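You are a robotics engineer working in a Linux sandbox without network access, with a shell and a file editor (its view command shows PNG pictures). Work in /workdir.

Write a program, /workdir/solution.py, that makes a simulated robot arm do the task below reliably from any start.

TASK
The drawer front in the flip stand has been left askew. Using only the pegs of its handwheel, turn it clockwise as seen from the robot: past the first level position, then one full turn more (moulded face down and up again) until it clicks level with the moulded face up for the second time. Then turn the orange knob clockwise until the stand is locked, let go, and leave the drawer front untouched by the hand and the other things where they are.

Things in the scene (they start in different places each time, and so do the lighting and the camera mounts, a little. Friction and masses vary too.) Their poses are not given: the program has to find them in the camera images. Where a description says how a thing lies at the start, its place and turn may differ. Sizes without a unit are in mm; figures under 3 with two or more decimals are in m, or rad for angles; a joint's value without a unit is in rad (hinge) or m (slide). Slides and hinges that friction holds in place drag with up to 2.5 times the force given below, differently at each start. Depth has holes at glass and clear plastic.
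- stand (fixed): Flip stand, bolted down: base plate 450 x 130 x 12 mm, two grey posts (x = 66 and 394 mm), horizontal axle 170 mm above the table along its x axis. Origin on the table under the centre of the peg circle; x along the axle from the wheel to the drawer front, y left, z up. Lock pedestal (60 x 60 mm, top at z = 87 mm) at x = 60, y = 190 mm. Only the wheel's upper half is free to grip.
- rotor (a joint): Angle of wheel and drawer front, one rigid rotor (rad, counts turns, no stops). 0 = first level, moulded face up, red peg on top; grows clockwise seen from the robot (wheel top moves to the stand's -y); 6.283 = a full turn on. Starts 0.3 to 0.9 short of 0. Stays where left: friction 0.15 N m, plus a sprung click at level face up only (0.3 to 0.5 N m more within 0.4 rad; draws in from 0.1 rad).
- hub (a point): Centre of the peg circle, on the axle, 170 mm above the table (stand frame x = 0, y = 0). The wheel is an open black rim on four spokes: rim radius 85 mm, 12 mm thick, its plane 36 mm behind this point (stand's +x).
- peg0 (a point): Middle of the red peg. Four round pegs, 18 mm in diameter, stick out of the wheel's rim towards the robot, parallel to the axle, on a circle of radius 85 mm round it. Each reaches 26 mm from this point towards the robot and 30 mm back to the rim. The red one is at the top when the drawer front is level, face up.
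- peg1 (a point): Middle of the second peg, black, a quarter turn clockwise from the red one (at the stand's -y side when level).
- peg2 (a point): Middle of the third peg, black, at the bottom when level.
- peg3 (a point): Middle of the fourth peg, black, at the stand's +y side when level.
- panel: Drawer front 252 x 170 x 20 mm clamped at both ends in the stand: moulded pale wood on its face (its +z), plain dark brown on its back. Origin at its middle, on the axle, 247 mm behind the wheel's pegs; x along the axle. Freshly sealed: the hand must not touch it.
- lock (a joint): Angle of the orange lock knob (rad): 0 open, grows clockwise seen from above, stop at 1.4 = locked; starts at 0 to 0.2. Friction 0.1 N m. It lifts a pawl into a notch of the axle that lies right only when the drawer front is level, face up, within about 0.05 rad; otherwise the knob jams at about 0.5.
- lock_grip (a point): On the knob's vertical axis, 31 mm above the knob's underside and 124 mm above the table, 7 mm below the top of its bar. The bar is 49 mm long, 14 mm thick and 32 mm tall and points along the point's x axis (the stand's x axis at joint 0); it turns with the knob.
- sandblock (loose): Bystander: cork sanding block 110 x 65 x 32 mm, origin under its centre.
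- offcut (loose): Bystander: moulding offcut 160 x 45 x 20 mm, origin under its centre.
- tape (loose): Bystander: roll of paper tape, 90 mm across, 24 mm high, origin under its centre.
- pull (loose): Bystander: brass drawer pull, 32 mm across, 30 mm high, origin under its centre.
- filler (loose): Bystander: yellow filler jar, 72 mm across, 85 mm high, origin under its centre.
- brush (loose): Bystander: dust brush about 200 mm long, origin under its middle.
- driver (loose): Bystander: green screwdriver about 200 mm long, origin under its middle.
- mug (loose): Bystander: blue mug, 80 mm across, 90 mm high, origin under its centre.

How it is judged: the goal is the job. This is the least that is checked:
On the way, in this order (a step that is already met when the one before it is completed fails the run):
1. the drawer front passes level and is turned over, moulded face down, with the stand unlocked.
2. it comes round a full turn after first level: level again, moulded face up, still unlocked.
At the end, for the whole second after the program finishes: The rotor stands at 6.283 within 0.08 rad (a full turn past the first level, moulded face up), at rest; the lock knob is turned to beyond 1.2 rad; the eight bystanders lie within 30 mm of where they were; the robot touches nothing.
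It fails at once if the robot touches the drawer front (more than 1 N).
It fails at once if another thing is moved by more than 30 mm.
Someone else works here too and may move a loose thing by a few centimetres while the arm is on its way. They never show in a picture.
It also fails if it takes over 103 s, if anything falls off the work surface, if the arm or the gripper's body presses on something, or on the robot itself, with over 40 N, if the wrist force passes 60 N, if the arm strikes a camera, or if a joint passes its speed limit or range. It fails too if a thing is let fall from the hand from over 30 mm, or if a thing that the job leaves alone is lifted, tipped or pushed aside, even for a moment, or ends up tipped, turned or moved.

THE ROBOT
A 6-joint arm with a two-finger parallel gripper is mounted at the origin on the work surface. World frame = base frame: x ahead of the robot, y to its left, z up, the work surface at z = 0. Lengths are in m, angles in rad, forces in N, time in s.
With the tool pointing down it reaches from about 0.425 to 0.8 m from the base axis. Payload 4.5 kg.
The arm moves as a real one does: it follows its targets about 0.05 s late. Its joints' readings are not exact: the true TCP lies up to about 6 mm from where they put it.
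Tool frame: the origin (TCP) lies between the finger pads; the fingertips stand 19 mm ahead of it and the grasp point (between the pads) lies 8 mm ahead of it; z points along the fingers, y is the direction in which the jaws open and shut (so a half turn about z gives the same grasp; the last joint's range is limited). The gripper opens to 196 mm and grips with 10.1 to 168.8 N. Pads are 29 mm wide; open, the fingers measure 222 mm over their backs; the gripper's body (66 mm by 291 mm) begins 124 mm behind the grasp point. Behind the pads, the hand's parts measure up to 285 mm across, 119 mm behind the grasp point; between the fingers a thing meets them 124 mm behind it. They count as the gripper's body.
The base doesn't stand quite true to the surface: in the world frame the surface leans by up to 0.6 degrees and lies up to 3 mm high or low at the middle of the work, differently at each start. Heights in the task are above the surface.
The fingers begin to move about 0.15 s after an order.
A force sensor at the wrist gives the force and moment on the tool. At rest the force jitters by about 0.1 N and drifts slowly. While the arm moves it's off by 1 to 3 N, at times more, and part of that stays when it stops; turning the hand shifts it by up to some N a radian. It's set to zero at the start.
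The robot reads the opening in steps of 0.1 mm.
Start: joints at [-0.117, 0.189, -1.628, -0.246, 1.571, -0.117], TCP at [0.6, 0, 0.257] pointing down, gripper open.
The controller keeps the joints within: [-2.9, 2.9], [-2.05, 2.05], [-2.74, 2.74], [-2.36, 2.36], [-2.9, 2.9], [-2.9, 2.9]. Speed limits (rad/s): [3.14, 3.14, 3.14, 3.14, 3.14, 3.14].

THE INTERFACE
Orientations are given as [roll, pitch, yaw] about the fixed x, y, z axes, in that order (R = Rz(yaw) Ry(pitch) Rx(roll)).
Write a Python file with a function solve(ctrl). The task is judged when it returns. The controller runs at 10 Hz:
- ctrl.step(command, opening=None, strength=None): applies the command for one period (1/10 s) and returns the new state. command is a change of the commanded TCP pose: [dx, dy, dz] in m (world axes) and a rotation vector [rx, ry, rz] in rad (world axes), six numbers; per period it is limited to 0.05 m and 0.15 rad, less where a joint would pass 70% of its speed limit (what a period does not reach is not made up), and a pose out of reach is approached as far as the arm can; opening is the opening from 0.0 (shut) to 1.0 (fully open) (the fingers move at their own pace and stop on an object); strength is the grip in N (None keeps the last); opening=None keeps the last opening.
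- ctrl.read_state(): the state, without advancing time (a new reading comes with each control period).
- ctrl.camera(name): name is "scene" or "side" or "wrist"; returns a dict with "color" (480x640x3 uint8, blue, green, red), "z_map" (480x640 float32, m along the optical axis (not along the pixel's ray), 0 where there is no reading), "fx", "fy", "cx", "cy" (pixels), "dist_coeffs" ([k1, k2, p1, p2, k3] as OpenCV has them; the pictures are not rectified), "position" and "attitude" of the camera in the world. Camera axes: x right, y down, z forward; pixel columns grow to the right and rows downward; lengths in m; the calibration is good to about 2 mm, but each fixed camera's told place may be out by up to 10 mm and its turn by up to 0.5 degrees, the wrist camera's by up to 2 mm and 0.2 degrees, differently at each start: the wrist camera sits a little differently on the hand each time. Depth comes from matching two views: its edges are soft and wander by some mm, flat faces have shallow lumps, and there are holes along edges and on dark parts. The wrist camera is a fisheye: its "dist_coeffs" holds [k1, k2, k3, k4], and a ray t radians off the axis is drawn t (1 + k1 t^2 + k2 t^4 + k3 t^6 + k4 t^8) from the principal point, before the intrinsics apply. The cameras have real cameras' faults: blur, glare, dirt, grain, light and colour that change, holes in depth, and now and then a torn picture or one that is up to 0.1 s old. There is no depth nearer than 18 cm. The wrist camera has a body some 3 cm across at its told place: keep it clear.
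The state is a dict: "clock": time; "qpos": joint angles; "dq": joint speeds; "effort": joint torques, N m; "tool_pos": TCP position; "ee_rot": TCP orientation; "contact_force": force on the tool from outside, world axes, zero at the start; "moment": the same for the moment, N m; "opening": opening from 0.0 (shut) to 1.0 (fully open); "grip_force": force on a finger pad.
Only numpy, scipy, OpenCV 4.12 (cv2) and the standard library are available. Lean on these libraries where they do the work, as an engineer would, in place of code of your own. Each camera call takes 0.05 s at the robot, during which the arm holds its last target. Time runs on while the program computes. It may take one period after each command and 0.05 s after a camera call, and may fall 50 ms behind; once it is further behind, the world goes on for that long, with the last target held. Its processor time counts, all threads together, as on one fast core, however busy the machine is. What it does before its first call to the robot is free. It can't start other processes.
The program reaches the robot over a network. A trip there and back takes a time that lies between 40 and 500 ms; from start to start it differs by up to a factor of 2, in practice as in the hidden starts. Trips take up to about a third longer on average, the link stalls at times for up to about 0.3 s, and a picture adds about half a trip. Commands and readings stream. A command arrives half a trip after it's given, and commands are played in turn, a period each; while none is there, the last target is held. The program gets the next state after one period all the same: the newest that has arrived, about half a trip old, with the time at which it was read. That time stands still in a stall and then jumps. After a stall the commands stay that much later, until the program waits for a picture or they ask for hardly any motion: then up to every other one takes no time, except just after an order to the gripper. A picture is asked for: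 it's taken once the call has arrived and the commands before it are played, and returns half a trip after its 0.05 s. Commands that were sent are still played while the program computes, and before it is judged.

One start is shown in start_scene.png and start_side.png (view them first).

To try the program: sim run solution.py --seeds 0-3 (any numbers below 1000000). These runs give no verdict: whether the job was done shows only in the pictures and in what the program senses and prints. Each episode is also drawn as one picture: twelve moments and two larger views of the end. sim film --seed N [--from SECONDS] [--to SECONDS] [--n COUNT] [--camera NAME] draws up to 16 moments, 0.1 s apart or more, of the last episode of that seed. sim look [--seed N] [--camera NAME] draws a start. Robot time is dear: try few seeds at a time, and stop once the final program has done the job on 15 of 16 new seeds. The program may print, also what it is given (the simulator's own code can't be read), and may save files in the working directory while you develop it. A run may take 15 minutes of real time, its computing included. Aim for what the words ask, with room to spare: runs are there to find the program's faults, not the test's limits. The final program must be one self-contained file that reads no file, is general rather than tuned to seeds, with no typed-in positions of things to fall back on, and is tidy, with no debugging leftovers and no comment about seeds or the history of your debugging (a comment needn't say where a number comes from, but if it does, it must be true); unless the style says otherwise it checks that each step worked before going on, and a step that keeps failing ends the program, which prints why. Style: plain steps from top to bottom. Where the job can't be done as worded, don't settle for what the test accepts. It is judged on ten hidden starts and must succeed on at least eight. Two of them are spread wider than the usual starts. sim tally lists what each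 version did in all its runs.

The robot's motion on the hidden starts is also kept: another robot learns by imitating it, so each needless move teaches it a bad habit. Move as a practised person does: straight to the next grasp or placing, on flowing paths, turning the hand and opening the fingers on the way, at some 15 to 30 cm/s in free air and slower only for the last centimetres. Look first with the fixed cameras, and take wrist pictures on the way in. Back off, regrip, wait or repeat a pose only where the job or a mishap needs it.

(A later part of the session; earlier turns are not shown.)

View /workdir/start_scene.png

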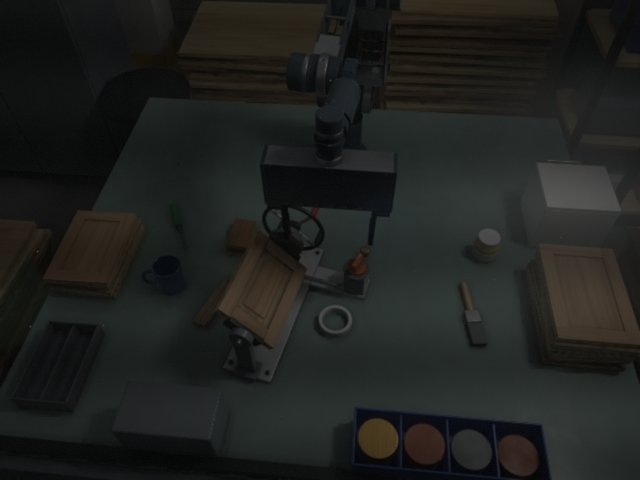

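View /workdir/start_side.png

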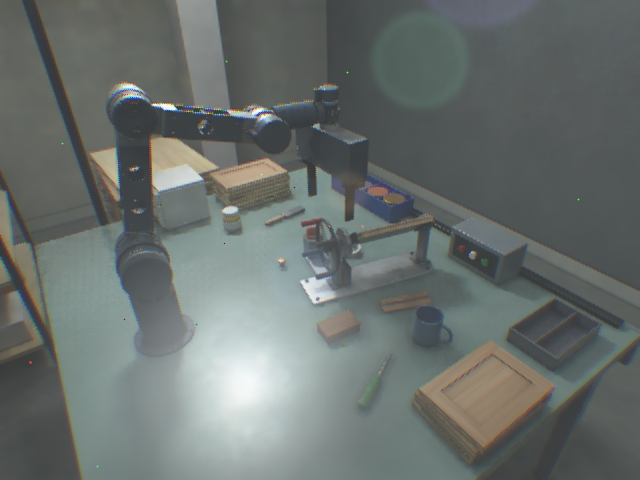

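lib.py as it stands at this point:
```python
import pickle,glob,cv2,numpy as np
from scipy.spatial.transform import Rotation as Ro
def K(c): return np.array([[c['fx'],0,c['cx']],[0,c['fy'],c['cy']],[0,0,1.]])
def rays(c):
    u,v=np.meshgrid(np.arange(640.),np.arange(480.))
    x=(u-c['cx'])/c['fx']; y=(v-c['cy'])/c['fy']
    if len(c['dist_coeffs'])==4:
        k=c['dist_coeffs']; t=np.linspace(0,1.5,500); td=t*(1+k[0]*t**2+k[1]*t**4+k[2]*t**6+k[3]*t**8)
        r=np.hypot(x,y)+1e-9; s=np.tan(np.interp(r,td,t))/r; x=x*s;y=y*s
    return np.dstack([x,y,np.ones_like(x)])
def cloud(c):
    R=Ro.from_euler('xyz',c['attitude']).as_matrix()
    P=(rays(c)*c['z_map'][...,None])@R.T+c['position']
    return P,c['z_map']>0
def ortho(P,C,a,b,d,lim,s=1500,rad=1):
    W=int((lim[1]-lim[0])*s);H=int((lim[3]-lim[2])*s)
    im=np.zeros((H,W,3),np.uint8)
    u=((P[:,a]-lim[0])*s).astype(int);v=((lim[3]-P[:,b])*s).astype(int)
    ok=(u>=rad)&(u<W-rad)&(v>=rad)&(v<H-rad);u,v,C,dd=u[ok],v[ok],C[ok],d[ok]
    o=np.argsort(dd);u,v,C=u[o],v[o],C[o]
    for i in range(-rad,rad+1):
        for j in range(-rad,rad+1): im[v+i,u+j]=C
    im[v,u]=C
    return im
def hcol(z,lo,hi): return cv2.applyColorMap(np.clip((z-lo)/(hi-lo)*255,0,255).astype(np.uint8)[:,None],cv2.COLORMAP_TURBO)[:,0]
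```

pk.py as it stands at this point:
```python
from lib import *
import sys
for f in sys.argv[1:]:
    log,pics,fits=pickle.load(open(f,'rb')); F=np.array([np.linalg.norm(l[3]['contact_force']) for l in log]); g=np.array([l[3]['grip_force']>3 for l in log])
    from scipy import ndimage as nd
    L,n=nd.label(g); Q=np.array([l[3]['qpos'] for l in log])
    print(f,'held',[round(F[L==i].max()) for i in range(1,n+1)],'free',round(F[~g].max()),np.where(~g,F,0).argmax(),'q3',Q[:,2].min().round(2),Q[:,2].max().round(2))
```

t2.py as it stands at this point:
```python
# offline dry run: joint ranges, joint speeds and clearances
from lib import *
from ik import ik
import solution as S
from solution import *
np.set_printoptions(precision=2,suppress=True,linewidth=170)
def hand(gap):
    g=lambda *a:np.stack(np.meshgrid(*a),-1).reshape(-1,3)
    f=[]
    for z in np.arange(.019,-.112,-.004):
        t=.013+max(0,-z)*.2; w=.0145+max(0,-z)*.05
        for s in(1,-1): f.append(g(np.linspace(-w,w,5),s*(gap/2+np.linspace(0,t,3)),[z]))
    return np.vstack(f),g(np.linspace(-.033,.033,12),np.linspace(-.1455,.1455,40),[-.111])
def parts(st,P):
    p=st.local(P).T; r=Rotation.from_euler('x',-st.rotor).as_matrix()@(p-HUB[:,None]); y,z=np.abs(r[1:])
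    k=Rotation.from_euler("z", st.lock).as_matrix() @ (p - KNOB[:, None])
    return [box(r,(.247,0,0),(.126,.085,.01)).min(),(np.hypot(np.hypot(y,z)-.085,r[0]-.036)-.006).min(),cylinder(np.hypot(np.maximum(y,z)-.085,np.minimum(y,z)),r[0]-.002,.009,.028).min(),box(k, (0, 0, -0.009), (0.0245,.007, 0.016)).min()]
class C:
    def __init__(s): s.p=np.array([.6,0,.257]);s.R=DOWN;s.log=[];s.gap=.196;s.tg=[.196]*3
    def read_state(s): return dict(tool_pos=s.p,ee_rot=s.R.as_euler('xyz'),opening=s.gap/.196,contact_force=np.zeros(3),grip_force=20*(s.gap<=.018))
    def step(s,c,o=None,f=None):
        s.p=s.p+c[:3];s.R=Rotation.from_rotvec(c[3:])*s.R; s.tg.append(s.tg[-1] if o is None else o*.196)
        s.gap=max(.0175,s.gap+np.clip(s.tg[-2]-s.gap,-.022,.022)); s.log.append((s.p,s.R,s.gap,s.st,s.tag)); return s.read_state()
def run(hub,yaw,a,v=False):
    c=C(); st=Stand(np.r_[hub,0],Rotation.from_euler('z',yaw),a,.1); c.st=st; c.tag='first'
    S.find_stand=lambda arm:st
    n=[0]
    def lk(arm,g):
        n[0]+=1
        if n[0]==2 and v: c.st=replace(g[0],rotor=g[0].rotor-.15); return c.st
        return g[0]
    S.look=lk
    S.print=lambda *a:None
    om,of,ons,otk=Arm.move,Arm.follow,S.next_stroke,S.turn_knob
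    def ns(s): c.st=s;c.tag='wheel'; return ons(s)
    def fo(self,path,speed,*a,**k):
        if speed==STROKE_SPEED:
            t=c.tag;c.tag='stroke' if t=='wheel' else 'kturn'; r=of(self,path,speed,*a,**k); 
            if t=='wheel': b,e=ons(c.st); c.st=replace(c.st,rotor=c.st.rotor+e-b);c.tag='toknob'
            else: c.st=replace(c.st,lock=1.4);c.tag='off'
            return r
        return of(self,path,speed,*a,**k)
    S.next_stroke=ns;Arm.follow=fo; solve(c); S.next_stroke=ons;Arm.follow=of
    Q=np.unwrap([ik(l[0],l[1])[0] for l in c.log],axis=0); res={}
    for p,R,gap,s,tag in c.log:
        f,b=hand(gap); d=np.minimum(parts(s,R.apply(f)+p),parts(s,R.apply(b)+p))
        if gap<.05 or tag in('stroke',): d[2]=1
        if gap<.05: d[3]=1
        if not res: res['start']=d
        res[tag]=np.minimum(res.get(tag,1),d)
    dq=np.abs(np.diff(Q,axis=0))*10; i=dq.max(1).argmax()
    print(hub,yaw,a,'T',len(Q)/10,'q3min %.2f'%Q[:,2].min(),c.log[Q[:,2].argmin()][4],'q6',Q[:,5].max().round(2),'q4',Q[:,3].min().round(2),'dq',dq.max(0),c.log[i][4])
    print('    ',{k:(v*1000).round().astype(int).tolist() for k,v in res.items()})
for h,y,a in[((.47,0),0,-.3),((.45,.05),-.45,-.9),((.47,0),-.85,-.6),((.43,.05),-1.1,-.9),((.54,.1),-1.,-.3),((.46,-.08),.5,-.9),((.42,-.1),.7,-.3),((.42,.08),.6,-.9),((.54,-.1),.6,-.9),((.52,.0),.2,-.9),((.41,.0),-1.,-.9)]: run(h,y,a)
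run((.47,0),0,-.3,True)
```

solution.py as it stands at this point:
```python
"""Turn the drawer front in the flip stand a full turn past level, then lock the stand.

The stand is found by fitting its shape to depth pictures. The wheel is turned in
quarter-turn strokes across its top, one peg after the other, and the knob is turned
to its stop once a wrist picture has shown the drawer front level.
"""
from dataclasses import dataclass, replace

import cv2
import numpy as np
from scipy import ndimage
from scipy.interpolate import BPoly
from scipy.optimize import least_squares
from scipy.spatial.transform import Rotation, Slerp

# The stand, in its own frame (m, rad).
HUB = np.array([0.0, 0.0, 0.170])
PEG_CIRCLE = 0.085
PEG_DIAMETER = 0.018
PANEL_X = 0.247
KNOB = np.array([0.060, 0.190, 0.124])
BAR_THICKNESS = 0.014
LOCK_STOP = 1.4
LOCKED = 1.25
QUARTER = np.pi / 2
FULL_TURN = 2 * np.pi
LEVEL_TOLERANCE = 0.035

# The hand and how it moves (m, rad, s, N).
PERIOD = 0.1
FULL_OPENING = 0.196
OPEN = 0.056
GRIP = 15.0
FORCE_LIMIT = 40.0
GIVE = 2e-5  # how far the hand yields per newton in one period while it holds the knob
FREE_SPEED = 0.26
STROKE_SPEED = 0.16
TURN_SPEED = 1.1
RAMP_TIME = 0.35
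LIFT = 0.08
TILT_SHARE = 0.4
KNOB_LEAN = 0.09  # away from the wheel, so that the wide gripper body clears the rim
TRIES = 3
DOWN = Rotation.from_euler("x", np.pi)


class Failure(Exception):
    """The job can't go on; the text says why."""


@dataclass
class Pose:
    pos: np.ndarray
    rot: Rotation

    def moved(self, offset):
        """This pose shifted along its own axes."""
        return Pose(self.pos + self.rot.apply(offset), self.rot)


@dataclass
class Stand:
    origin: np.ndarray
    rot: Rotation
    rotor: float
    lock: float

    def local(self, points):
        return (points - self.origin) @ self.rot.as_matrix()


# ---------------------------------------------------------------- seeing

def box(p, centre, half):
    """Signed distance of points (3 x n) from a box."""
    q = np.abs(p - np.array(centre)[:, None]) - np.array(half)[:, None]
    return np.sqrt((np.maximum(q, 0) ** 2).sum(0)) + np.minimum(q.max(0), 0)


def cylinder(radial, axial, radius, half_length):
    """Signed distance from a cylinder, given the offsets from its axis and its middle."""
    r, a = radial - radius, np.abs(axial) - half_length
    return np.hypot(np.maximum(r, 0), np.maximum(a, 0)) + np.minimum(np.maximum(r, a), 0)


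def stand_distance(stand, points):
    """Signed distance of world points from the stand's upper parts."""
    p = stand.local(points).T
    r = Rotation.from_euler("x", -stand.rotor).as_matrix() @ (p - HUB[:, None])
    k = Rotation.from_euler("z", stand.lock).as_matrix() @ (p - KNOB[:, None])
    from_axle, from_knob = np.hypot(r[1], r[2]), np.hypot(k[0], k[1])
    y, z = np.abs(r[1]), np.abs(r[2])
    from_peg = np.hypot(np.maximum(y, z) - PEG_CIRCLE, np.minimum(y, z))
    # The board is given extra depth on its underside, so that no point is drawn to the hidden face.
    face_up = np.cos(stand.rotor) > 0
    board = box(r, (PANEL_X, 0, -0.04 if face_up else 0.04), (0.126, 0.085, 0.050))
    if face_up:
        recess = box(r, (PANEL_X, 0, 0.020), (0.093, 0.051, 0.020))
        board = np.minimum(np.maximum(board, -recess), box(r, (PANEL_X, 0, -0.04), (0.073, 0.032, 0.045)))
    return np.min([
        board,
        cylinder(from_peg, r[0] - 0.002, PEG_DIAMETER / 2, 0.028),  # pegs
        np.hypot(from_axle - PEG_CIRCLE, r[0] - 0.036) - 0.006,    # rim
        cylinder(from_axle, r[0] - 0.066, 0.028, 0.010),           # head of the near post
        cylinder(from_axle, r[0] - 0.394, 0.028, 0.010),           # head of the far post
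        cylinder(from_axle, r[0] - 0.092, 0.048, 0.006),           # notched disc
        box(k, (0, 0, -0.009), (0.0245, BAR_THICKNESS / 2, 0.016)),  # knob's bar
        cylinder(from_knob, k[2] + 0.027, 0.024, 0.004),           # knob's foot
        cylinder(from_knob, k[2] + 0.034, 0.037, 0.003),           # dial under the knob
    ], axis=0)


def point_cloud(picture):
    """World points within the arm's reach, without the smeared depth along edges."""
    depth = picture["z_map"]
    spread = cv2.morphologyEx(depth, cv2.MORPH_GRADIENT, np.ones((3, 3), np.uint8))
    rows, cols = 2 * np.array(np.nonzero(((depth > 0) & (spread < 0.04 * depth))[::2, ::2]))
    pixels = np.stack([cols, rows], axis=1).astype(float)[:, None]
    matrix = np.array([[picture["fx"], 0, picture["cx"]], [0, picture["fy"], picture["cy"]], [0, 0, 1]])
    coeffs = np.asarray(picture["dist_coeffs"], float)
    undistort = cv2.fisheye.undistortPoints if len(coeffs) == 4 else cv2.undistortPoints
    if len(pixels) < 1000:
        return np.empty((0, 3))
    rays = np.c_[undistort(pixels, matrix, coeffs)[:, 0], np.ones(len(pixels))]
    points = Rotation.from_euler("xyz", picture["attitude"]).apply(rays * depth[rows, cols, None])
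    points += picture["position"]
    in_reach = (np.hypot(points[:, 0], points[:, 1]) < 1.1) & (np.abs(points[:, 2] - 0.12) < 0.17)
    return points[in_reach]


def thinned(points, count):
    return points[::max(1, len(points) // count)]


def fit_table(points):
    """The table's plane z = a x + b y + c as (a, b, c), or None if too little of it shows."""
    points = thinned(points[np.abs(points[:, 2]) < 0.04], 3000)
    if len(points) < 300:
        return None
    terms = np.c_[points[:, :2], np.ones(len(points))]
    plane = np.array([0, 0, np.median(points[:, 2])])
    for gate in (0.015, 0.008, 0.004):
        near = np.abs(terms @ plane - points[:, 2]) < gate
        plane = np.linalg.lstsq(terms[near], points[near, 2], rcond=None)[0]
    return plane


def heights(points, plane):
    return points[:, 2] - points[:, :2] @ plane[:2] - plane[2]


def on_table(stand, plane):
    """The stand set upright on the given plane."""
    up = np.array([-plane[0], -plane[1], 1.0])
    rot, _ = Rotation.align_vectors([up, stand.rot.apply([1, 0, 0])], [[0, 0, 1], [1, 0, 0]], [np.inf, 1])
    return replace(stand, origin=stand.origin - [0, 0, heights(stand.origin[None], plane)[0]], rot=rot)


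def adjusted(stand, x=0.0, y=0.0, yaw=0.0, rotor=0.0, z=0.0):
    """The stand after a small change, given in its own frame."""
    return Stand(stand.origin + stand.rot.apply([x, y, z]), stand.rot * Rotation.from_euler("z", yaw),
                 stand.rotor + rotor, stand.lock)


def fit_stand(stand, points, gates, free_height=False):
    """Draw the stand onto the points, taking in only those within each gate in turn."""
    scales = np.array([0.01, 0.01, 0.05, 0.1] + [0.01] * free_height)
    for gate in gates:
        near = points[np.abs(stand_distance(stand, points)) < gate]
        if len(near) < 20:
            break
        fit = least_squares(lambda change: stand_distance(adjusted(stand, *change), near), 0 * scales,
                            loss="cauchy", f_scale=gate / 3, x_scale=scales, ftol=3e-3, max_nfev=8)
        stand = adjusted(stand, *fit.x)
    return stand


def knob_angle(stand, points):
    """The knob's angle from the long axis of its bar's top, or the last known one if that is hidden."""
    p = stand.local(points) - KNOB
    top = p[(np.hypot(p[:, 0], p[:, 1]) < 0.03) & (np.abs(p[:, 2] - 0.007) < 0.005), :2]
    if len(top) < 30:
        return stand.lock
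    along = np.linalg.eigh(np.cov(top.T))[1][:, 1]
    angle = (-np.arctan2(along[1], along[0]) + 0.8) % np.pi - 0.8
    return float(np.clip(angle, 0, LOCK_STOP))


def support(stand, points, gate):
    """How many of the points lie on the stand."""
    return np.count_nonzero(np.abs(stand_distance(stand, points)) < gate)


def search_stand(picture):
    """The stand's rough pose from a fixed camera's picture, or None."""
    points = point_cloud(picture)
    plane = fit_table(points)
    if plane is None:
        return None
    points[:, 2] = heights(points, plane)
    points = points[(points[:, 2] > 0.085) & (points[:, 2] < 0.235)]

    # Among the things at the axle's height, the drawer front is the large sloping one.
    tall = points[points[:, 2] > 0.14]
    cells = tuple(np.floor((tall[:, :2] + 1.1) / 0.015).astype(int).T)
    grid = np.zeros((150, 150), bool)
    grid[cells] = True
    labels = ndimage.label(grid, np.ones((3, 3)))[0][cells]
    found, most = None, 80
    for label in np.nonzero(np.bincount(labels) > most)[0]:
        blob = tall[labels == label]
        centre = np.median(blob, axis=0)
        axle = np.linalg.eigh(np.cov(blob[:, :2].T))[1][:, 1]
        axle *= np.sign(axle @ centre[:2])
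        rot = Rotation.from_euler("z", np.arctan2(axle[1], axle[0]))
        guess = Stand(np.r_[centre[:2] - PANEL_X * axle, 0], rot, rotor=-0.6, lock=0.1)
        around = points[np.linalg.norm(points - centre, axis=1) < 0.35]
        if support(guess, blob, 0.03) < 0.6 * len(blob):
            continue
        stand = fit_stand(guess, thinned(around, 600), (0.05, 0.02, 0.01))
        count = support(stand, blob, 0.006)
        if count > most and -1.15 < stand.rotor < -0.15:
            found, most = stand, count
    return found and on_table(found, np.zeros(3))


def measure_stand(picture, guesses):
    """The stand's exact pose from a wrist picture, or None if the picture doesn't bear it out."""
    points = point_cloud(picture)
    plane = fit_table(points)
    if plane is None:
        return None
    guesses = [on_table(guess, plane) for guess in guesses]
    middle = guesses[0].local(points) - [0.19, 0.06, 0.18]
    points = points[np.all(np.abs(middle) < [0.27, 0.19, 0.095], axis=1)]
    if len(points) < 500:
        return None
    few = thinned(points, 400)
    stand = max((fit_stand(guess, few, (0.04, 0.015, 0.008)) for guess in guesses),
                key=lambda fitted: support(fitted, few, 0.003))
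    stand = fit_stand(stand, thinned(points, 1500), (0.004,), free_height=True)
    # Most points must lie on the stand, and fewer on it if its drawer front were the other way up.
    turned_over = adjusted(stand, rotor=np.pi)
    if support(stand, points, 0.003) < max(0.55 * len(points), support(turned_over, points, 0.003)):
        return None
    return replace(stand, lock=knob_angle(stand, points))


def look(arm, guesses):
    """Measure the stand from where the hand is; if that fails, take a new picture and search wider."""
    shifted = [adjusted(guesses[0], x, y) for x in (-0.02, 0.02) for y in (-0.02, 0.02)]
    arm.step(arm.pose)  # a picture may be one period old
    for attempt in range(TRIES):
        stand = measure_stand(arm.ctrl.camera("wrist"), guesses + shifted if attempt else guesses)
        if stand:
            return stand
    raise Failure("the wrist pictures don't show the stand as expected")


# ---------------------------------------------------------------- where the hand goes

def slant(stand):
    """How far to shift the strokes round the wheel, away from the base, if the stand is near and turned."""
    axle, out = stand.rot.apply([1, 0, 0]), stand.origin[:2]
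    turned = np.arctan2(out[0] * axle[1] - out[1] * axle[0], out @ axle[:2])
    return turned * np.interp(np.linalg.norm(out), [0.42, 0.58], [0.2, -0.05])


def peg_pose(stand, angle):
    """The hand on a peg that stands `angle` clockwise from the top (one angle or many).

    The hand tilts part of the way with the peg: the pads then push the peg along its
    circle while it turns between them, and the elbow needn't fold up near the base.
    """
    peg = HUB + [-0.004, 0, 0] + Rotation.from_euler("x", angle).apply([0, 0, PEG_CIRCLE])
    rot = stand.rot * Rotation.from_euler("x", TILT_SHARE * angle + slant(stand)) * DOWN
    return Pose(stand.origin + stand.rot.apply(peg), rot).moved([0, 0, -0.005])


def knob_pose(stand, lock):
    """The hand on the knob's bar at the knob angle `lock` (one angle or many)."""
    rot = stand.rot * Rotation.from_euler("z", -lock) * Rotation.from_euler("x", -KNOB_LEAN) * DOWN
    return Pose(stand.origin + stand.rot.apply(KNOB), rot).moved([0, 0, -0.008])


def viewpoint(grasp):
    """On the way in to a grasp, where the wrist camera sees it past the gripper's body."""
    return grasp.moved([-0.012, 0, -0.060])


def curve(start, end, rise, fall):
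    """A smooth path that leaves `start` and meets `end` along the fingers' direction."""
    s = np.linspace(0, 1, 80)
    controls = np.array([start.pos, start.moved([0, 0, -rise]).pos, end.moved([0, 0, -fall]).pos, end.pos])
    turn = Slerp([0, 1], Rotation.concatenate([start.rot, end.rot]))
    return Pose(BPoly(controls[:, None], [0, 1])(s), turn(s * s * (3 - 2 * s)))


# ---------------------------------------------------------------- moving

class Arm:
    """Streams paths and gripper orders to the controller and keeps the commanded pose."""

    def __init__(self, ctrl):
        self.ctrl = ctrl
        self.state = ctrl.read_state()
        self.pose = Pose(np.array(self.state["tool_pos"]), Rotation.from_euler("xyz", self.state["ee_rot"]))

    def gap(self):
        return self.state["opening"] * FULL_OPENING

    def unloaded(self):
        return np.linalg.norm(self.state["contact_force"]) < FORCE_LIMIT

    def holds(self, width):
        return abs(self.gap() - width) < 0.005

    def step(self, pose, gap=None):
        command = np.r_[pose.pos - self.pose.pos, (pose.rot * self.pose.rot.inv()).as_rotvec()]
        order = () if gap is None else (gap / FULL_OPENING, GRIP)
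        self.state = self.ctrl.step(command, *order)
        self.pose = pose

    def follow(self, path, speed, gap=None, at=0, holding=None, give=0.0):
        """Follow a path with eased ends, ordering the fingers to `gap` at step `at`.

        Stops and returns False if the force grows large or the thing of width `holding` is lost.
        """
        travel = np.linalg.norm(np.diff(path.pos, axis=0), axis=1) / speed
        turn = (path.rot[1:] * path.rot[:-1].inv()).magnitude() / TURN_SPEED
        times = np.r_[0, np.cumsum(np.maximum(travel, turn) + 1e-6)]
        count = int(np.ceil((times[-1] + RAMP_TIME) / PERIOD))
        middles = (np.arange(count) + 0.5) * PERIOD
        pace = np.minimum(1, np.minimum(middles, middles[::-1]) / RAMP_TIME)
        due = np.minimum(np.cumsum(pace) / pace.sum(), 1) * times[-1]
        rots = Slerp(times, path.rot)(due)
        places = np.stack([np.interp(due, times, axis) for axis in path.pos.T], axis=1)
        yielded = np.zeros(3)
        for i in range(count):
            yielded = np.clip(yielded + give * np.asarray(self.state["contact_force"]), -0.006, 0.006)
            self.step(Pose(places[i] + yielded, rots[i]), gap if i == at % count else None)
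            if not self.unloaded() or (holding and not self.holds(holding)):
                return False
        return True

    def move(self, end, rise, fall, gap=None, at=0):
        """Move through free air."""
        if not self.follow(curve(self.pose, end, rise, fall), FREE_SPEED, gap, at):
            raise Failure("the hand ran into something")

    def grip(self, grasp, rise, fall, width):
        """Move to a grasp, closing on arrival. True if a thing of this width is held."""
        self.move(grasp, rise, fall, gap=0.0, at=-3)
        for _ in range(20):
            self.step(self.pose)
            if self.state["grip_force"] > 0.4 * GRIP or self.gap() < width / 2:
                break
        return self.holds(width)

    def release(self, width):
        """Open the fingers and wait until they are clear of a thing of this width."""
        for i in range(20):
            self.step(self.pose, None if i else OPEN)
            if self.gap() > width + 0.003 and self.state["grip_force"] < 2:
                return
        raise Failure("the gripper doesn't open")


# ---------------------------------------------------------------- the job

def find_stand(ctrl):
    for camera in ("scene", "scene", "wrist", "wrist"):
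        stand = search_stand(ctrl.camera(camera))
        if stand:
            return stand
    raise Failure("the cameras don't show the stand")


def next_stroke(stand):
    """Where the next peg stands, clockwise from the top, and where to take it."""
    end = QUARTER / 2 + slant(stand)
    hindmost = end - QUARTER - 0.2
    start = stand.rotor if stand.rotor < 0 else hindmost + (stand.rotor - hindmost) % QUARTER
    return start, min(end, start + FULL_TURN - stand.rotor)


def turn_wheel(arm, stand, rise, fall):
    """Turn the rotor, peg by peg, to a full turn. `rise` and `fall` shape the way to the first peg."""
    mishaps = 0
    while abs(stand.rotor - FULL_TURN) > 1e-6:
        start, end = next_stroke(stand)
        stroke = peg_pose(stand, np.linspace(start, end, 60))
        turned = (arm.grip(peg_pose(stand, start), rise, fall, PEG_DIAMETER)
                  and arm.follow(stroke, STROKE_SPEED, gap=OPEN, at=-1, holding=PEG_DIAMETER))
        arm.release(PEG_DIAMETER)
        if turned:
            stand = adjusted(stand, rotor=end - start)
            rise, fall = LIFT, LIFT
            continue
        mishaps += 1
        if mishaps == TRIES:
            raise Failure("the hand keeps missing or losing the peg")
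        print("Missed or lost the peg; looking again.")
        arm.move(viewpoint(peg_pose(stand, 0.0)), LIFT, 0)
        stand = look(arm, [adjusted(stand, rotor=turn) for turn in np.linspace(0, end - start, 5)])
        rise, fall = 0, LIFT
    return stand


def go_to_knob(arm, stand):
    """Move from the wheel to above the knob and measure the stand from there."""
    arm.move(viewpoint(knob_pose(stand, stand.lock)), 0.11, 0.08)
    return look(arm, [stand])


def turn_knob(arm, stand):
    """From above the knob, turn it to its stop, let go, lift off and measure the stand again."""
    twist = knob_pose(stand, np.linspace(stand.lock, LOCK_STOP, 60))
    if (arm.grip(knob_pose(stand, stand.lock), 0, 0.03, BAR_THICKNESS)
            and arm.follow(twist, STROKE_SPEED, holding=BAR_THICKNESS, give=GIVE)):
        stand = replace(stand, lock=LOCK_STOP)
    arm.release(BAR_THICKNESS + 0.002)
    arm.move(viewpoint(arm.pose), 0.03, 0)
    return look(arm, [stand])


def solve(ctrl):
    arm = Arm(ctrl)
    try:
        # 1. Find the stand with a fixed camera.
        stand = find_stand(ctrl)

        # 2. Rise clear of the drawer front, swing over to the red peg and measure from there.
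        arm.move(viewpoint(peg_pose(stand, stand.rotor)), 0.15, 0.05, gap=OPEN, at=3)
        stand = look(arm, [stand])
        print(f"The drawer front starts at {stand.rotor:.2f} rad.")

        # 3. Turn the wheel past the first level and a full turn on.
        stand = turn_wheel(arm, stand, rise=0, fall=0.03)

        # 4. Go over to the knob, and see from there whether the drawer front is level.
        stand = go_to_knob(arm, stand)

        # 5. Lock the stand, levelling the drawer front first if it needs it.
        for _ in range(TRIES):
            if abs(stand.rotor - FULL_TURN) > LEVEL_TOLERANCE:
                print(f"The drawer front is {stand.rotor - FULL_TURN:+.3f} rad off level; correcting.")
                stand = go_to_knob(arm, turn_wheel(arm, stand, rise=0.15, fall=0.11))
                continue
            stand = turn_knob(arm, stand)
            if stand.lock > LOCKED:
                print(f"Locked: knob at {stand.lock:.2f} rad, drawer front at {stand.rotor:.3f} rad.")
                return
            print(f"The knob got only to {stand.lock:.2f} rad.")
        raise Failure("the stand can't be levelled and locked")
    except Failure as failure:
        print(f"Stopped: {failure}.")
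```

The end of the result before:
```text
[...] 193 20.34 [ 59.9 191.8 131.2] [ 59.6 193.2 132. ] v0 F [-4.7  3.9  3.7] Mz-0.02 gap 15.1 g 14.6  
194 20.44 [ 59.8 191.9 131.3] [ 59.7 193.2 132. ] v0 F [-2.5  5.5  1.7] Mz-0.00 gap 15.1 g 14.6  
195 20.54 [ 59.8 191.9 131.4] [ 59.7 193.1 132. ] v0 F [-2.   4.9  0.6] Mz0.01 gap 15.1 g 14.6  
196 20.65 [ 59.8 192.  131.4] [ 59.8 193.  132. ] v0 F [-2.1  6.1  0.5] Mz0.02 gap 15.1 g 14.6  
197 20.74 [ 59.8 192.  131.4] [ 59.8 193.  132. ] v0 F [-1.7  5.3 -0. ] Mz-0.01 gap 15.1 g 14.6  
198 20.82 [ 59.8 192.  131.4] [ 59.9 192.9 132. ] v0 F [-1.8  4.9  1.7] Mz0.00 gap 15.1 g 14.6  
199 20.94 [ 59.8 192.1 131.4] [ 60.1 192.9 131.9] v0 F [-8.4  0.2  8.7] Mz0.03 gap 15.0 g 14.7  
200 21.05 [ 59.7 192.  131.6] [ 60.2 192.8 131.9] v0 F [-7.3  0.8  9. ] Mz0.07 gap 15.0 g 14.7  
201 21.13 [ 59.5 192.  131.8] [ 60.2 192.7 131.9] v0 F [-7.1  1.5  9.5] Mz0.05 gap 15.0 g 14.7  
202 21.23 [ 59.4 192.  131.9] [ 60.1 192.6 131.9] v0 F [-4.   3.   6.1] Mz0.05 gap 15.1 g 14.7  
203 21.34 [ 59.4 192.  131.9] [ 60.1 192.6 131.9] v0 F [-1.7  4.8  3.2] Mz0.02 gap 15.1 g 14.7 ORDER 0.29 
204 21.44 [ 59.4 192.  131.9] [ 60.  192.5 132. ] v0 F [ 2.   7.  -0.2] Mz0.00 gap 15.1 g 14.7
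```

```bash
cd /workdir; cat > t4.py <<'E'
from lib import *
from solution import *
np.set_printoptions(precision=1,suppress=True,linewidth=150)
ims=[]
for f in sorted(glob.glob('data/run_*'))[1:]:
    log,pics,fits=pickle.load(open(f,'rb')); o,q,ro,l=fits[2]; s=Stand(o,Rotation.from_quat(q),ro,l); c=pics[2][2]
    p=s.local(point_cloud(c))-KNOB; top=p[(np.hypot(p[:,0],p[:,1])<.03)&(np.abs(p[:,2]-.007)<.005)]
    i=[k for k in range(pics[2][1],len(log)) if log[k][3]['grip_force']>10][0]
    k=min(i+12,len(log)-1); st=log[i+1][3]
    gp=st['tool_pos']+Rotation.from_euler('xyz',st['ee_rot']).apply([0,0,.008])
    Rt=Rotation.from_euler('xyz',log[pics[2][1]-1][3]['ee_rot'])
    print(f[-8:],'bar top',top.mean(0)*1000,len(top),'held at',(s.local(gp)-KNOB)*1000,'F',s.rot.inv().apply(st['contact_force']))
    Rc=Rotation.from_euler('xyz',c['attitude']); im=cv2.resize(c['color'],None,fx=4,fy=4,interpolation=cv2.INTER_CUBIC)
    def pr(W):
        uv=cv2.fisheye.projectPoints(Rc.inv().apply(W-c['position'])[:,None],np.zeros(3),np.zeros(3),K(c),c['dist_coeffs'])[0][:,0]
        for u in (uv+.5)*4-.5: cv2.circle(im,tuple(u.round().astype(int).tolist()),1,(0,255,0),-1)
    a=np.linspace(0,6.28,40); pr(s.origin+s.rot.apply(KNOB+np.c_[.024*np.cos(a),.024*np.sin(a),0*a-.023]))
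    cam=Rotation.from_euler('xyz',[-1.8156e-01,7.3e-04,1.5713]); Rt=Rc*cam.inv(); T=c['position']-Rt.apply([.06513,.00343,-.22684])
    pr(T+Rt.apply([[x,y,z] for x in(.0145,) for y in(-.028,.028) for z in np.linspace(-.03,.019,8)]))
    ims.append(im[800:1120,1040:1520])
cv2.imwrite('pics/o.png',np.vstack([np.hstack(ims[:3]),np.hstack(ims[3:6])]))
E
python3 t4.py
```

View /workdir/pics/o.png

```text
2959.pkl bar top [1.3 1.  6.5] 76 held at [-0.2  2.7  0.5] F [ 10.5  16.1 -15.7]
8476.pkl bar top [2.  0.8 6.7] 73 held at [0. 1. 0.] F [-1.3  6.7  2.6]
7645.pkl bar top [1.8 0.6 6.6] 74 held at [1.  2.1 0.1] F [-7.7 15.5 17.2]
8228.pkl bar top [1.9 1.1 6.7] 77 held at [-0.6  2.9  0.4] F [  9.8  16.8 -15. ]
9923.pkl bar top [1.5 1.3 6.8] 69 held at [-0.2  2.5  0.4] F [  6.2  14.8 -10.4]
1225.pkl bar top [2.3 0.4 6.6] 84 held at [-0.5  1.4 -0.1] F [  5.8  10.8 -11. ]
```

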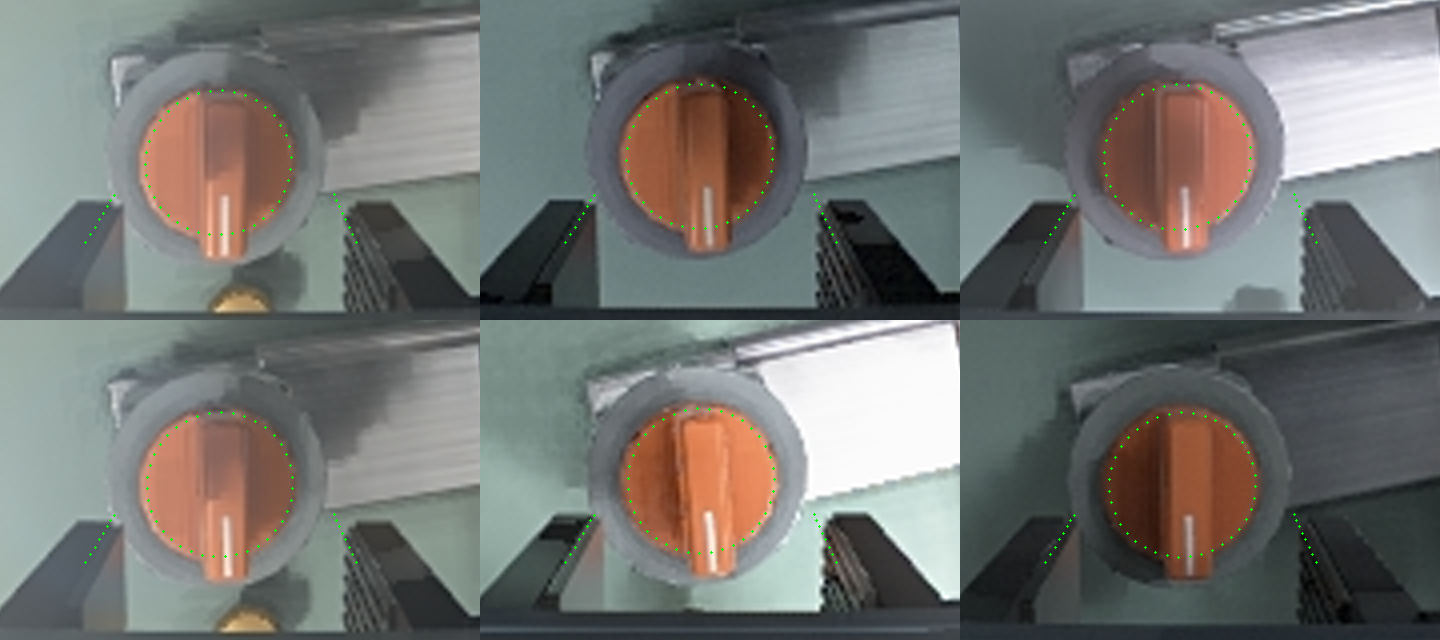

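```bash
cd /workdir; python3 - <<'E'
s=open('solution.py').read()
def rep(a,b):
    global s
    assert s.count(a)==1,(a,s.count(a)); s=s.replace(a,b)
rep("""        \"\"\"Move to a grasp, closing on arrival. True if a thing of this width is held.\"\"\"
        self.move(grasp, rise, fall, gap=0.0, at=-3)""","""        \"\"\"Move to a grasp and close. True if a thing of this width is held.\"\"\"
        # No sooner than the last step, or a stall of the link would shut the fingers short of the grasp.
        self.move(grasp, rise, fall, gap=0.0, at=-1)""")
rep("""            yielded = np.clip(yielded + give * np.asarray(self.state["contact_force"]), -0.006, 0.006)
""","""            jaws = self.pose.rot.apply([0, 1, 0])
            yielded = np.clip(yielded + give * (jaws @ self.state["contact_force"]) * jaws, -0.006, 0.006)
""")
rep("""        Stops and returns False if the force""","""        With `give`, the hand yields to a force along its jaws and so centres itself on what it holds.
        Stops and returns False if the force""")
rep("GIVE = 2e-5  # how far the hand yields per newton in one period while it holds the knob","GIVE = 1.5e-5  # m per N and period")
rep("FORCE_LIMIT = 40.0","FORCE_LIMIT = 45.0")
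rep("OPEN = 0.056","OPEN = 0.052")
open('solution.py','w').write(s)
E
cat > inj.py <<'E'

# ---- fault injection: lose the peg in the 2nd and 3rd stroke, stop short of level, stop the knob short
_f=Arm.follow; _n=[0]
def _follow(self,path,speed,gap=None,at=0,holding=None,give=0.0):
    if holding:
        _n[0]+=1
        if _n[0]==2: return _f(self,path,speed,OPEN,3,holding,give)
        if _n[0]==4: return _f(self,path,speed,OPEN,0,holding,give)
        if holding==PEG_DIAMETER and len(_n)==1 and _n[0]>=5 and abs(_st[0]-FULL_TURN)<1e-6:
            _n.append(1); path=Pose(path.pos[:30],path.rot[:30])
        if holding==BAR_THICKNESS and len(_n)==2:
            _n.append(1); path=Pose(path.pos[:25],path.rot[:25])
    return _f(self,path,speed,gap,at,holding,give)
Arm.follow=_follow
_ns=next_stroke; _st=[0]
def next_stroke(s):
    a,b=_ns(s); _st[0]=s.rotor+b-a; print('stroke %.2f %.2f -> %.2f'%(a,b,_st[0])); return a,b
E
cat solution.py inj.py wrap.py > devinj.py; python3 t2.py | head -4; sim run devinj.py --seeds 9; python3 pk.py $(ls data/run_* | tail -1)
```

```text
(0.47, 0) 0 -0.3 T 18.6 q3min -2.00 stroke q6 1.64 q4 -0.62 dq [1.13 0.63 0.85 0.72 0.99 1.13] wheel
     {'start': [42, 81, 95, 134], 'first': [42, 53, 44, 134], 'wheel': [110, 19, 13, 121], 'stroke': [110, 19, 1000, 1000], 'toknob': [77, 12, 16, 18], 'kturn': [82, 11, 1000, 1000], 'off': [97, 77, 73, 18]}
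(0.45, 0.05) -0.45 -0.9 T 19.1 q3min -2.21 stroke q6 2.05 q4 -0.49 dq [1.12 0.99 0.96 0.79 0.9  1.28] first
     {'start': [9, 70, 77, 128], 'first': [9, 47, 44, 128], 'wheel': [110, 19, 13, 112], 'stroke': [110, 19, 1000, 1000], 'toknob': [77, 12, 16, 18], 'kturn': [82, 11, 1000, 1000], 'off': [97, 77, 73, 18]}
seed 9: ran (36.76 s, 0.05 s of it while the program computed)
  peaks (forces smoothed over 0.04 s; joint_speed as a share of its limit): {'wrist_N': 21.3, 'joint_speed': 0.33}
  printed:
    fit [0.4509, -0.0426, 0.0, 0.3777, -0.8322, 0.1] cpu 0.16
    fit [0.4516, -0.0484, 0.0051, 0.3785, -0.8234, 0.1327] cpu 0.08
    The drawer front starts at -0.82 rad.
    stroke -0.82 0.86 -> 0.86
    stroke -0.71 0.86 -> 2.43
    Missed or lost the peg; looking again.
    fit [0.4507, -0.0497, 0.0036, 0.3661, 1.5612, 0.1481] cpu 0.20
    stroke -0.01 0.86 -> 2.43
    stroke -0.72 0.86 -> 4.00
    Missed or lost the peg; looking again.
    fit [0.4508, -0.0502, 0.0037, 0.3813, 2.6382, 0.1481] cpu 0.22
    stroke -0.50 0.86 -> 4.00
    stroke -0.71 0.86 -> 5.57
    stroke -0.71 0.00 -> 6.28
    fit [0.4518, -0.0476, 0.0048, 0.3768, 5.9523, 0.2059] cpu 0.08
    The drawer front is -0.331 rad off level; correcting.
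    stroke -0.33 0.00 -> 6.28
    fit [0.4513, -0.0479, 0.0048, 0.3766, 6.291, 0.2105] cpu 0.05
    fit [0.4505, -0.048, 0.0051, 0.3769, 6.2904, 0.6913] cpu 0.10
    The knob got only to 0.69 rad.
    fit [0.4474, -0.0474, 0.0051, 0.3751, 6.2899, 1.4] cpu 0.08
    Locked: knob at 1.40 rad, drawer front at 6.290 rad.
    data/run_1799216400975.pkl
seed 9 drawn, picture: /workdir/pics/film_11_9.png
1 run
data/run_1799216400975.pkl held [23, 20, 9, 11, 16, 17, 17, 20, 20, 16, 40] free 11 199 q3 -2.28 -1.53
```

```bash
cd /workdir; python3 - <<'E'
s=open('t2.py').read()
s=s[:s.index("    Q=np.unwrap")]+'''    Q=np.unwrap([ik(l[0],l[1])[0] for l in c.log],axis=0); dq=np.abs(np.diff(Q,axis=0))*10; i=dq.max(1).argmax()
    return dq.max(),Q[:,2].min(),Q[:,2].max(),np.abs(Q[:,5]).max(),c.log[i][4],c.log[Q[:,2].argmin()][4]
import itertools
for x,y,yaw in itertools.product((.41,.44,.54,.57),(-.22,-.05,.12),(-1.05,-.8,.6,.85)):
    r=run((x,y),yaw,-.9)
    if r[0]>1.8 or r[1]<-2.5 or r[3]>2.6: print(x,y,yaw,np.round(r[:4],2),r[4:])
'''
open('t5.py','w').write(s)
E
python3 t5.py
```

```text
0.41 -0.22 0.6 [ 1.78 -2.62 -1.14  1.38] ('wheel', 'toknob')
0.41 -0.22 0.85 [ 2.   -2.71 -0.97  1.53] ('wheel', 'toknob')
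0.41 -0.05 0.6 [ 1.25 -2.52 -1.48  1.19] ('wheel', 'toknob')
0.41 -0.05 0.85 [ 1.52 -2.65 -1.28  1.35] ('wheel', 'toknob')
0.41 0.12 -1.05 [ 1.88 -2.14 -0.69  2.56] ('wheel', 'stroke')
0.44 -0.22 0.6 [ 1.81 -2.56 -1.16  1.34] ('wheel', 'toknob')
0.44 -0.22 0.85 [ 2.02 -2.67 -1.02  1.5 ] ('wheel', 'toknob')
0.44 -0.05 0.85 [ 1.6  -2.6  -1.25  1.32] ('wheel', 'toknob')
0.44 0.12 -1.05 [ 1.93 -2.2  -0.69  2.56] ('wheel', 'stroke')
0.54 -0.22 0.6 [ 1.97 -2.34 -1.16  1.21] ('wheel', 'wheel')
0.54 -0.22 0.85 [ 2.29 -2.45 -1.13  1.41] ('wheel', 'toknob')
0.54 0.12 -1.05 [ 2.02 -2.37 -0.67  2.55] ('wheel', 'stroke')
0.57 -0.22 0.6 [ 1.97 -2.26 -1.04  1.18] ('wheel', 'wheel')
0.57 -0.22 0.85 [ 2.31 -2.37 -1.    1.38] ('wheel', 'toknob')
0.57 -0.05 0.85 [ 1.85 -2.34 -1.19  1.18] ('wheel', 'wheel')
0.57 0.12 -1.05 [ 2.03 -2.4  -0.65  2.54] ('wheel', 'stroke')
0.57 0.12 -0.8 [ 1.8  -2.29 -0.77  2.36] ('wheel', 'stroke')
```

```bash
cd /workdir; python3 - <<'E'
s=open('solution.py').read()
def rep(a,b):
    global s
    assert s.count(a)==1,(a,s.count(a)); s=s.replace(a,b)
rep("FREE_SPEED = 0.26","FREE_SPEED = 0.24")
a=s.index("        cylinder(from_peg");b=s.index("    ], axis=0)")
rows=[l.split('#') for l in s[a:b].splitlines()]
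s=s[:a]+''.join(c.rstrip().ljust(70)+'#'+m+'\n' for c,m in rows)+s[b:]
rep("""    pixels = np.stack([cols, rows], axis=1).astype(float)[:, None]
""","""    if len(rows) < 1000:
        return np.empty((0, 3))
    pixels = np.stack([cols, rows], axis=1).astype(float)[:, None]
""")
rep("""    if len(pixels) < 1000:
        return np.empty((0, 3))
""","")
rep("rough pose from a fixed camera's picture","rough pose from a picture of the whole of it")
rep("    arm.release(BAR_THICKNESS + 0.002)","    arm.release(BAR_THICKNESS)")
rep("self.gap() > width + 0.003 and","self.gap() > width + 0.004 and")
open('solution.py','w').write(s)
E
sed -n 1,260p solution.py; sim run solution.py --seeds 100-103
```

```text
"""Turn the drawer front in the flip stand a full turn past level, then lock the stand.

The stand is found by fitting its shape to depth pictures. The wheel is turned in
quarter-turn strokes across its top, one peg after the other, and the knob is turned
to its stop once a wrist picture has shown the drawer front level.
"""
from dataclasses import dataclass, replace

import cv2
import numpy as np
from scipy import ndimage
from scipy.interpolate import BPoly
from scipy.optimize import least_squares
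from scipy.spatial.transform import Rotation, Slerp

# The stand, in its own frame (m, rad).
HUB = np.array([0.0, 0.0, 0.170])
PEG_CIRCLE = 0.085
PEG_DIAMETER = 0.018
PANEL_X = 0.247
KNOB = np.array([0.060, 0.190, 0.124])
BAR_THICKNESS = 0.014
LOCK_STOP = 1.4
LOCKED = 1.25
QUARTER = np.pi / 2
FULL_TURN = 2 * np.pi
LEVEL_TOLERANCE = 0.035

# The hand and how it moves (m, rad, s, N).
PERIOD = 0.1
FULL_OPENING = 0.196
OPEN = 0.052
GRIP = 15.0
FORCE_LIMIT = 45.0
GIVE = 1.5e-5  # m per N and period
FREE_SPEED = 0.24
STROKE_SPEED = 0.16
TURN_SPEED = 1.1
RAMP_TIME = 0.35
LIFT = 0.08
TILT_SHARE = 0.4
KNOB_LEAN = 0.09  # away from the wheel, so that the wide gripper body clears the rim
TRIES = 3
DOWN = Rotation.from_euler("x", np.pi)


class Failure(Exception):
    """The job can't go on; the text says why."""


@dataclass
class Pose:
    pos: np.ndarray
    rot: Rotation

    def moved(self, offset):
        """This pose shifted along its own axes."""
        return Pose(self.pos + self.rot.apply(offset), self.rot)


@dataclass
class Stand:
    origin: np.ndarray
    rot: Rotation
    rotor: float
    lock: float

    def local(self, points):
        return (points - self.origin) @ self.rot.as_matrix()


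# ---------------------------------------------------------------- seeing

def box(p, centre, half):
    """Signed distance of points (3 x n) from a box."""
    q = np.abs(p - np.array(centre)[:, None]) - np.array(half)[:, None]
    return np.sqrt((np.maximum(q, 0) ** 2).sum(0)) + np.minimum(q.max(0), 0)


def cylinder(radial, axial, radius, half_length):
    """Signed distance from a cylinder, given the offsets from its axis and its middle."""
    r, a = radial - radius, np.abs(axial) - half_length
    return np.hypot(np.maximum(r, 0), np.maximum(a, 0)) + np.minimum(np.maximum(r, a), 0)


def stand_distance(stand, points):
    """Signed distance of world points from the stand's upper parts."""
    p = stand.local(points).T
    r = Rotation.from_euler("x", -stand.rotor).as_matrix() @ (p - HUB[:, None])
    k = Rotation.from_euler("z", stand.lock).as_matrix() @ (p - KNOB[:, None])
    from_axle, from_knob = np.hypot(r[1], r[2]), np.hypot(k[0], k[1])
    y, z = np.abs(r[1]), np.abs(r[2])
    from_peg = np.hypot(np.maximum(y, z) - PEG_CIRCLE, np.minimum(y, z))
    # The board is given extra depth on its underside, so that no point is drawn to the hidden face.
    face_up = np.cos(stand.rotor) > 0
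    board = box(r, (PANEL_X, 0, -0.04 if face_up else 0.04), (0.126, 0.085, 0.050))
    if face_up:
        recess = box(r, (PANEL_X, 0, 0.020), (0.093, 0.051, 0.020))
        board = np.minimum(np.maximum(board, -recess), box(r, (PANEL_X, 0, -0.04), (0.073, 0.032, 0.045)))
    return np.min([
        board,
        cylinder(from_peg, r[0] - 0.002, PEG_DIAMETER / 2, 0.028),    # pegs
        np.hypot(from_axle - PEG_CIRCLE, r[0] - 0.036) - 0.006,       # rim
        cylinder(from_axle, r[0] - 0.066, 0.028, 0.010),              # head of the near post
        cylinder(from_axle, r[0] - 0.394, 0.028, 0.010),              # head of the far post
        cylinder(from_axle, r[0] - 0.092, 0.048, 0.006),              # notched disc
        box(k, (0, 0, -0.009), (0.0245, BAR_THICKNESS / 2, 0.016)),   # knob's bar
        cylinder(from_knob, k[2] + 0.027, 0.024, 0.004),              # knob's foot
        cylinder(from_knob, k[2] + 0.034, 0.037, 0.003),              # dial under the knob
    ], axis=0)


def point_cloud(picture):
    """World points within the arm's reach, without the smeared depth along edges."""
    depth = picture["z_map"]
    spread = cv2.morphologyEx(depth, cv2.MORPH_GRADIENT, np.ones((3, 3), np.uint8))
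    rows, cols = 2 * np.array(np.nonzero(((depth > 0) & (spread < 0.04 * depth))[::2, ::2]))
    if len(rows) < 1000:
        return np.empty((0, 3))
    pixels = np.stack([cols, rows], axis=1).astype(float)[:, None]
    matrix = np.array([[picture["fx"], 0, picture["cx"]], [0, picture["fy"], picture["cy"]], [0, 0, 1]])
    coeffs = np.asarray(picture["dist_coeffs"], float)
    undistort = cv2.fisheye.undistortPoints if len(coeffs) == 4 else cv2.undistortPoints
    rays = np.c_[undistort(pixels, matrix, coeffs)[:, 0], np.ones(len(pixels))]
    points = Rotation.from_euler("xyz", picture["attitude"]).apply(rays * depth[rows, cols, None])
    points += picture["position"]
    in_reach = (np.hypot(points[:, 0], points[:, 1]) < 1.1) & (np.abs(points[:, 2] - 0.12) < 0.17)
    return points[in_reach]


def thinned(points, count):
    return points[::max(1, len(points) // count)]


def fit_table(points):
    """The table's plane z = a x + b y + c as (a, b, c), or None if too little of it shows."""
    points = thinned(points[np.abs(points[:, 2]) < 0.04], 3000)
    if len(points) < 300:
        return None
    terms = np.c_[points[:, :2], np.ones(len(points))]
    plane = np.array([0, 0, np.median(points[:, 2])])
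    for gate in (0.015, 0.008, 0.004):
        near = np.abs(terms @ plane - points[:, 2]) < gate
        plane = np.linalg.lstsq(terms[near], points[near, 2], rcond=None)[0]
    return plane


def heights(points, plane):
    return points[:, 2] - points[:, :2] @ plane[:2] - plane[2]


def on_table(stand, plane):
    """The stand set upright on the given plane."""
    up = np.array([-plane[0], -plane[1], 1.0])
    rot, _ = Rotation.align_vectors([up, stand.rot.apply([1, 0, 0])], [[0, 0, 1], [1, 0, 0]], [np.inf, 1])
    return replace(stand, origin=stand.origin - [0, 0, heights(stand.origin[None], plane)[0]], rot=rot)


def adjusted(stand, x=0.0, y=0.0, yaw=0.0, rotor=0.0, z=0.0):
    """The stand after a small change, given in its own frame."""
    return Stand(stand.origin + stand.rot.apply([x, y, z]), stand.rot * Rotation.from_euler("z", yaw),
                 stand.rotor + rotor, stand.lock)


def fit_stand(stand, points, gates, free_height=False):
    """Draw the stand onto the points, taking in only those within each gate in turn."""
    scales = np.array([0.01, 0.01, 0.05, 0.1] + [0.01] * free_height)
    for gate in gates:
        near = points[np.abs(stand_distance(stand, points)) < gate]
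        if len(near) < 20:
            break
        fit = least_squares(lambda change: stand_distance(adjusted(stand, *change), near), 0 * scales,
                            loss="cauchy", f_scale=gate / 3, x_scale=scales, ftol=3e-3, max_nfev=8)
        stand = adjusted(stand, *fit.x)
    return stand


def knob_angle(stand, points):
    """The knob's angle from the long axis of its bar's top, or the last known one if that is hidden."""
    p = stand.local(points) - KNOB
    top = p[(np.hypot(p[:, 0], p[:, 1]) < 0.03) & (np.abs(p[:, 2] - 0.007) < 0.005), :2]
    if len(top) < 30:
        return stand.lock
    along = np.linalg.eigh(np.cov(top.T))[1][:, 1]
    angle = (-np.arctan2(along[1], along[0]) + 0.8) % np.pi - 0.8
    return float(np.clip(angle, 0, LOCK_STOP))


def support(stand, points, gate):
    """How many of the points lie on the stand."""
    return np.count_nonzero(np.abs(stand_distance(stand, points)) < gate)


def search_stand(picture):
    """The stand's rough pose from a picture of the whole of it, or None."""
    points = point_cloud(picture)
    plane = fit_table(points)
    if plane is None:
        return None
    points[:, 2] = heights(points, plane)
    points = points[(points[:, 2] > 0.085) & (points[:, 2] < 0.235)]

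    # Among the things at the axle's height, the drawer front is the large sloping one.
    tall = points[points[:, 2] > 0.14]
    cells = tuple(np.floor((tall[:, :2] + 1.1) / 0.015).astype(int).T)
    grid = np.zeros((150, 150), bool)
    grid[cells] = True
    labels = ndimage.label(grid, np.ones((3, 3)))[0][cells]
    found, most = None, 80
    for label in np.nonzero(np.bincount(labels) > most)[0]:
        blob = tall[labels == label]
        centre = np.median(blob, axis=0)
        axle = np.linalg.eigh(np.cov(blob[:, :2].T))[1][:, 1]
        axle *= np.sign(axle @ centre[:2])
        rot = Rotation.from_euler("z", np.arctan2(axle[1], axle[0]))
        guess = Stand(np.r_[centre[:2] - PANEL_X * axle, 0], rot, rotor=-0.6, lock=0.1)
        around = points[np.linalg.norm(points - centre, axis=1) < 0.35]
        if support(guess, blob, 0.03) < 0.6 * len(blob):
            continue
        stand = fit_stand(guess, thinned(around, 600), (0.05, 0.02, 0.01))
        count = support(stand, blob, 0.006)
        if count > most and -1.15 < stand.rotor < -0.15:
            found, most = stand, count
    return found and on_table(found, np.zeros(3))


def measure_stand(picture, guesses):
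    """The stand's exact pose from a wrist picture, or None if the picture doesn't bear it out."""
    points = point_cloud(picture)
    plane = fit_table(points)
    if plane is None:
        return None
    guesses = [on_table(guess, plane) for guess in guesses]
    middle = guesses[0].local(points) - [0.19, 0.06, 0.18]
    points = points[np.all(np.abs(middle) < [0.27, 0.19, 0.095], axis=1)]
    if len(points) < 500:
        return None
    few = thinned(points, 400)
    stand = max((fit_stand(guess, few, (0.04, 0.015, 0.008)) for guess in guesses),
                key=lambda fitted: support(fitted, few, 0.003))
    stand = fit_stand(stand, thinned(points, 1500), (0.004,), free_height=True)
    # Most points must lie on the stand, and fewer on it if its drawer front were the other way up.
    turned_over = adjusted(stand, rotor=np.pi)
    if support(stand, points, 0.003) < max(0.55 * len(points), support(turned_over, points, 0.003)):
        return None
    return replace(stand, lock=knob_angle(stand, points))


def look(arm, guesses):
    """Measure the stand from where the hand is; if that fails, take a new picture and search wider."""
    shifted = [adjusted(guesses[0], x, y) for x in (-0.02, 0.02) for y in (-0.02, 0.02)]
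    arm.step(arm.pose)  # a picture may be one period old
    for attempt in range(TRIES):
        stand = measure_stand(arm.ctrl.camera("wrist"), guesses + shifted if attempt else guesses)
        if stand:
            return stand
    raise Failure("the wrist pictures don't show the stand as expected")


# ---------------------------------------------------------------- where the hand goes
seed 100: ran (24.58 s)
  peaks (forces smoothed over 0.04 s; joint_speed as a share of its limit): {'wrist_N': 23.08, 'joint_speed': 0.33}
  printed:
    The drawer front starts at -0.86 rad.
    Locked: knob at 1.40 rad, drawer front at 6.285 rad.
seed 101: ran (25.79 s, 0.07 s of it while the program computed)
  peaks (forces smoothed over 0.04 s; joint_speed as a share of its limit): {'wrist_N': 23.99, 'joint_speed': 0.34}
  printed:
    The drawer front starts at -0.59 rad.
    Locked: knob at 1.40 rad, drawer front at 6.288 rad.
seed 102: ran (25.98 s, 0.08 s of it while the program computed)
  peaks (forces smoothed over 0.04 s; joint_speed as a share of its limit): {'wrist_N': 21.5, 'joint_speed': 0.34}
  printed:
    The drawer front starts at -0.42 rad.
    Locked: knob at 1.38 rad, drawer front at 6.285 rad.
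seed 103: ran (29.02 s, 0.08 s of it while the program computed)
  peaks (forces smoothed over 0.04 s; joint_speed as a share of its limit): {'wrist_N': 22.73, 'joint_speed': 0.36}
  printed:
    The drawer front starts at -0.82 rad.
    The knob got only to 0.14 rad.
    Locked: knob at 1.37 rad, drawer front at 6.286 rad.
seed 100 drawn, picture: /workdir/pics/film_15_100.png
seed 101 drawn, picture: /workdir/pics/film_15_101.png
seed 102 drawn, picture: /workdir/pics/film_15_102.png
seed 103 drawn, picture: /workdir/pics/film_15_103.png
4 run
```

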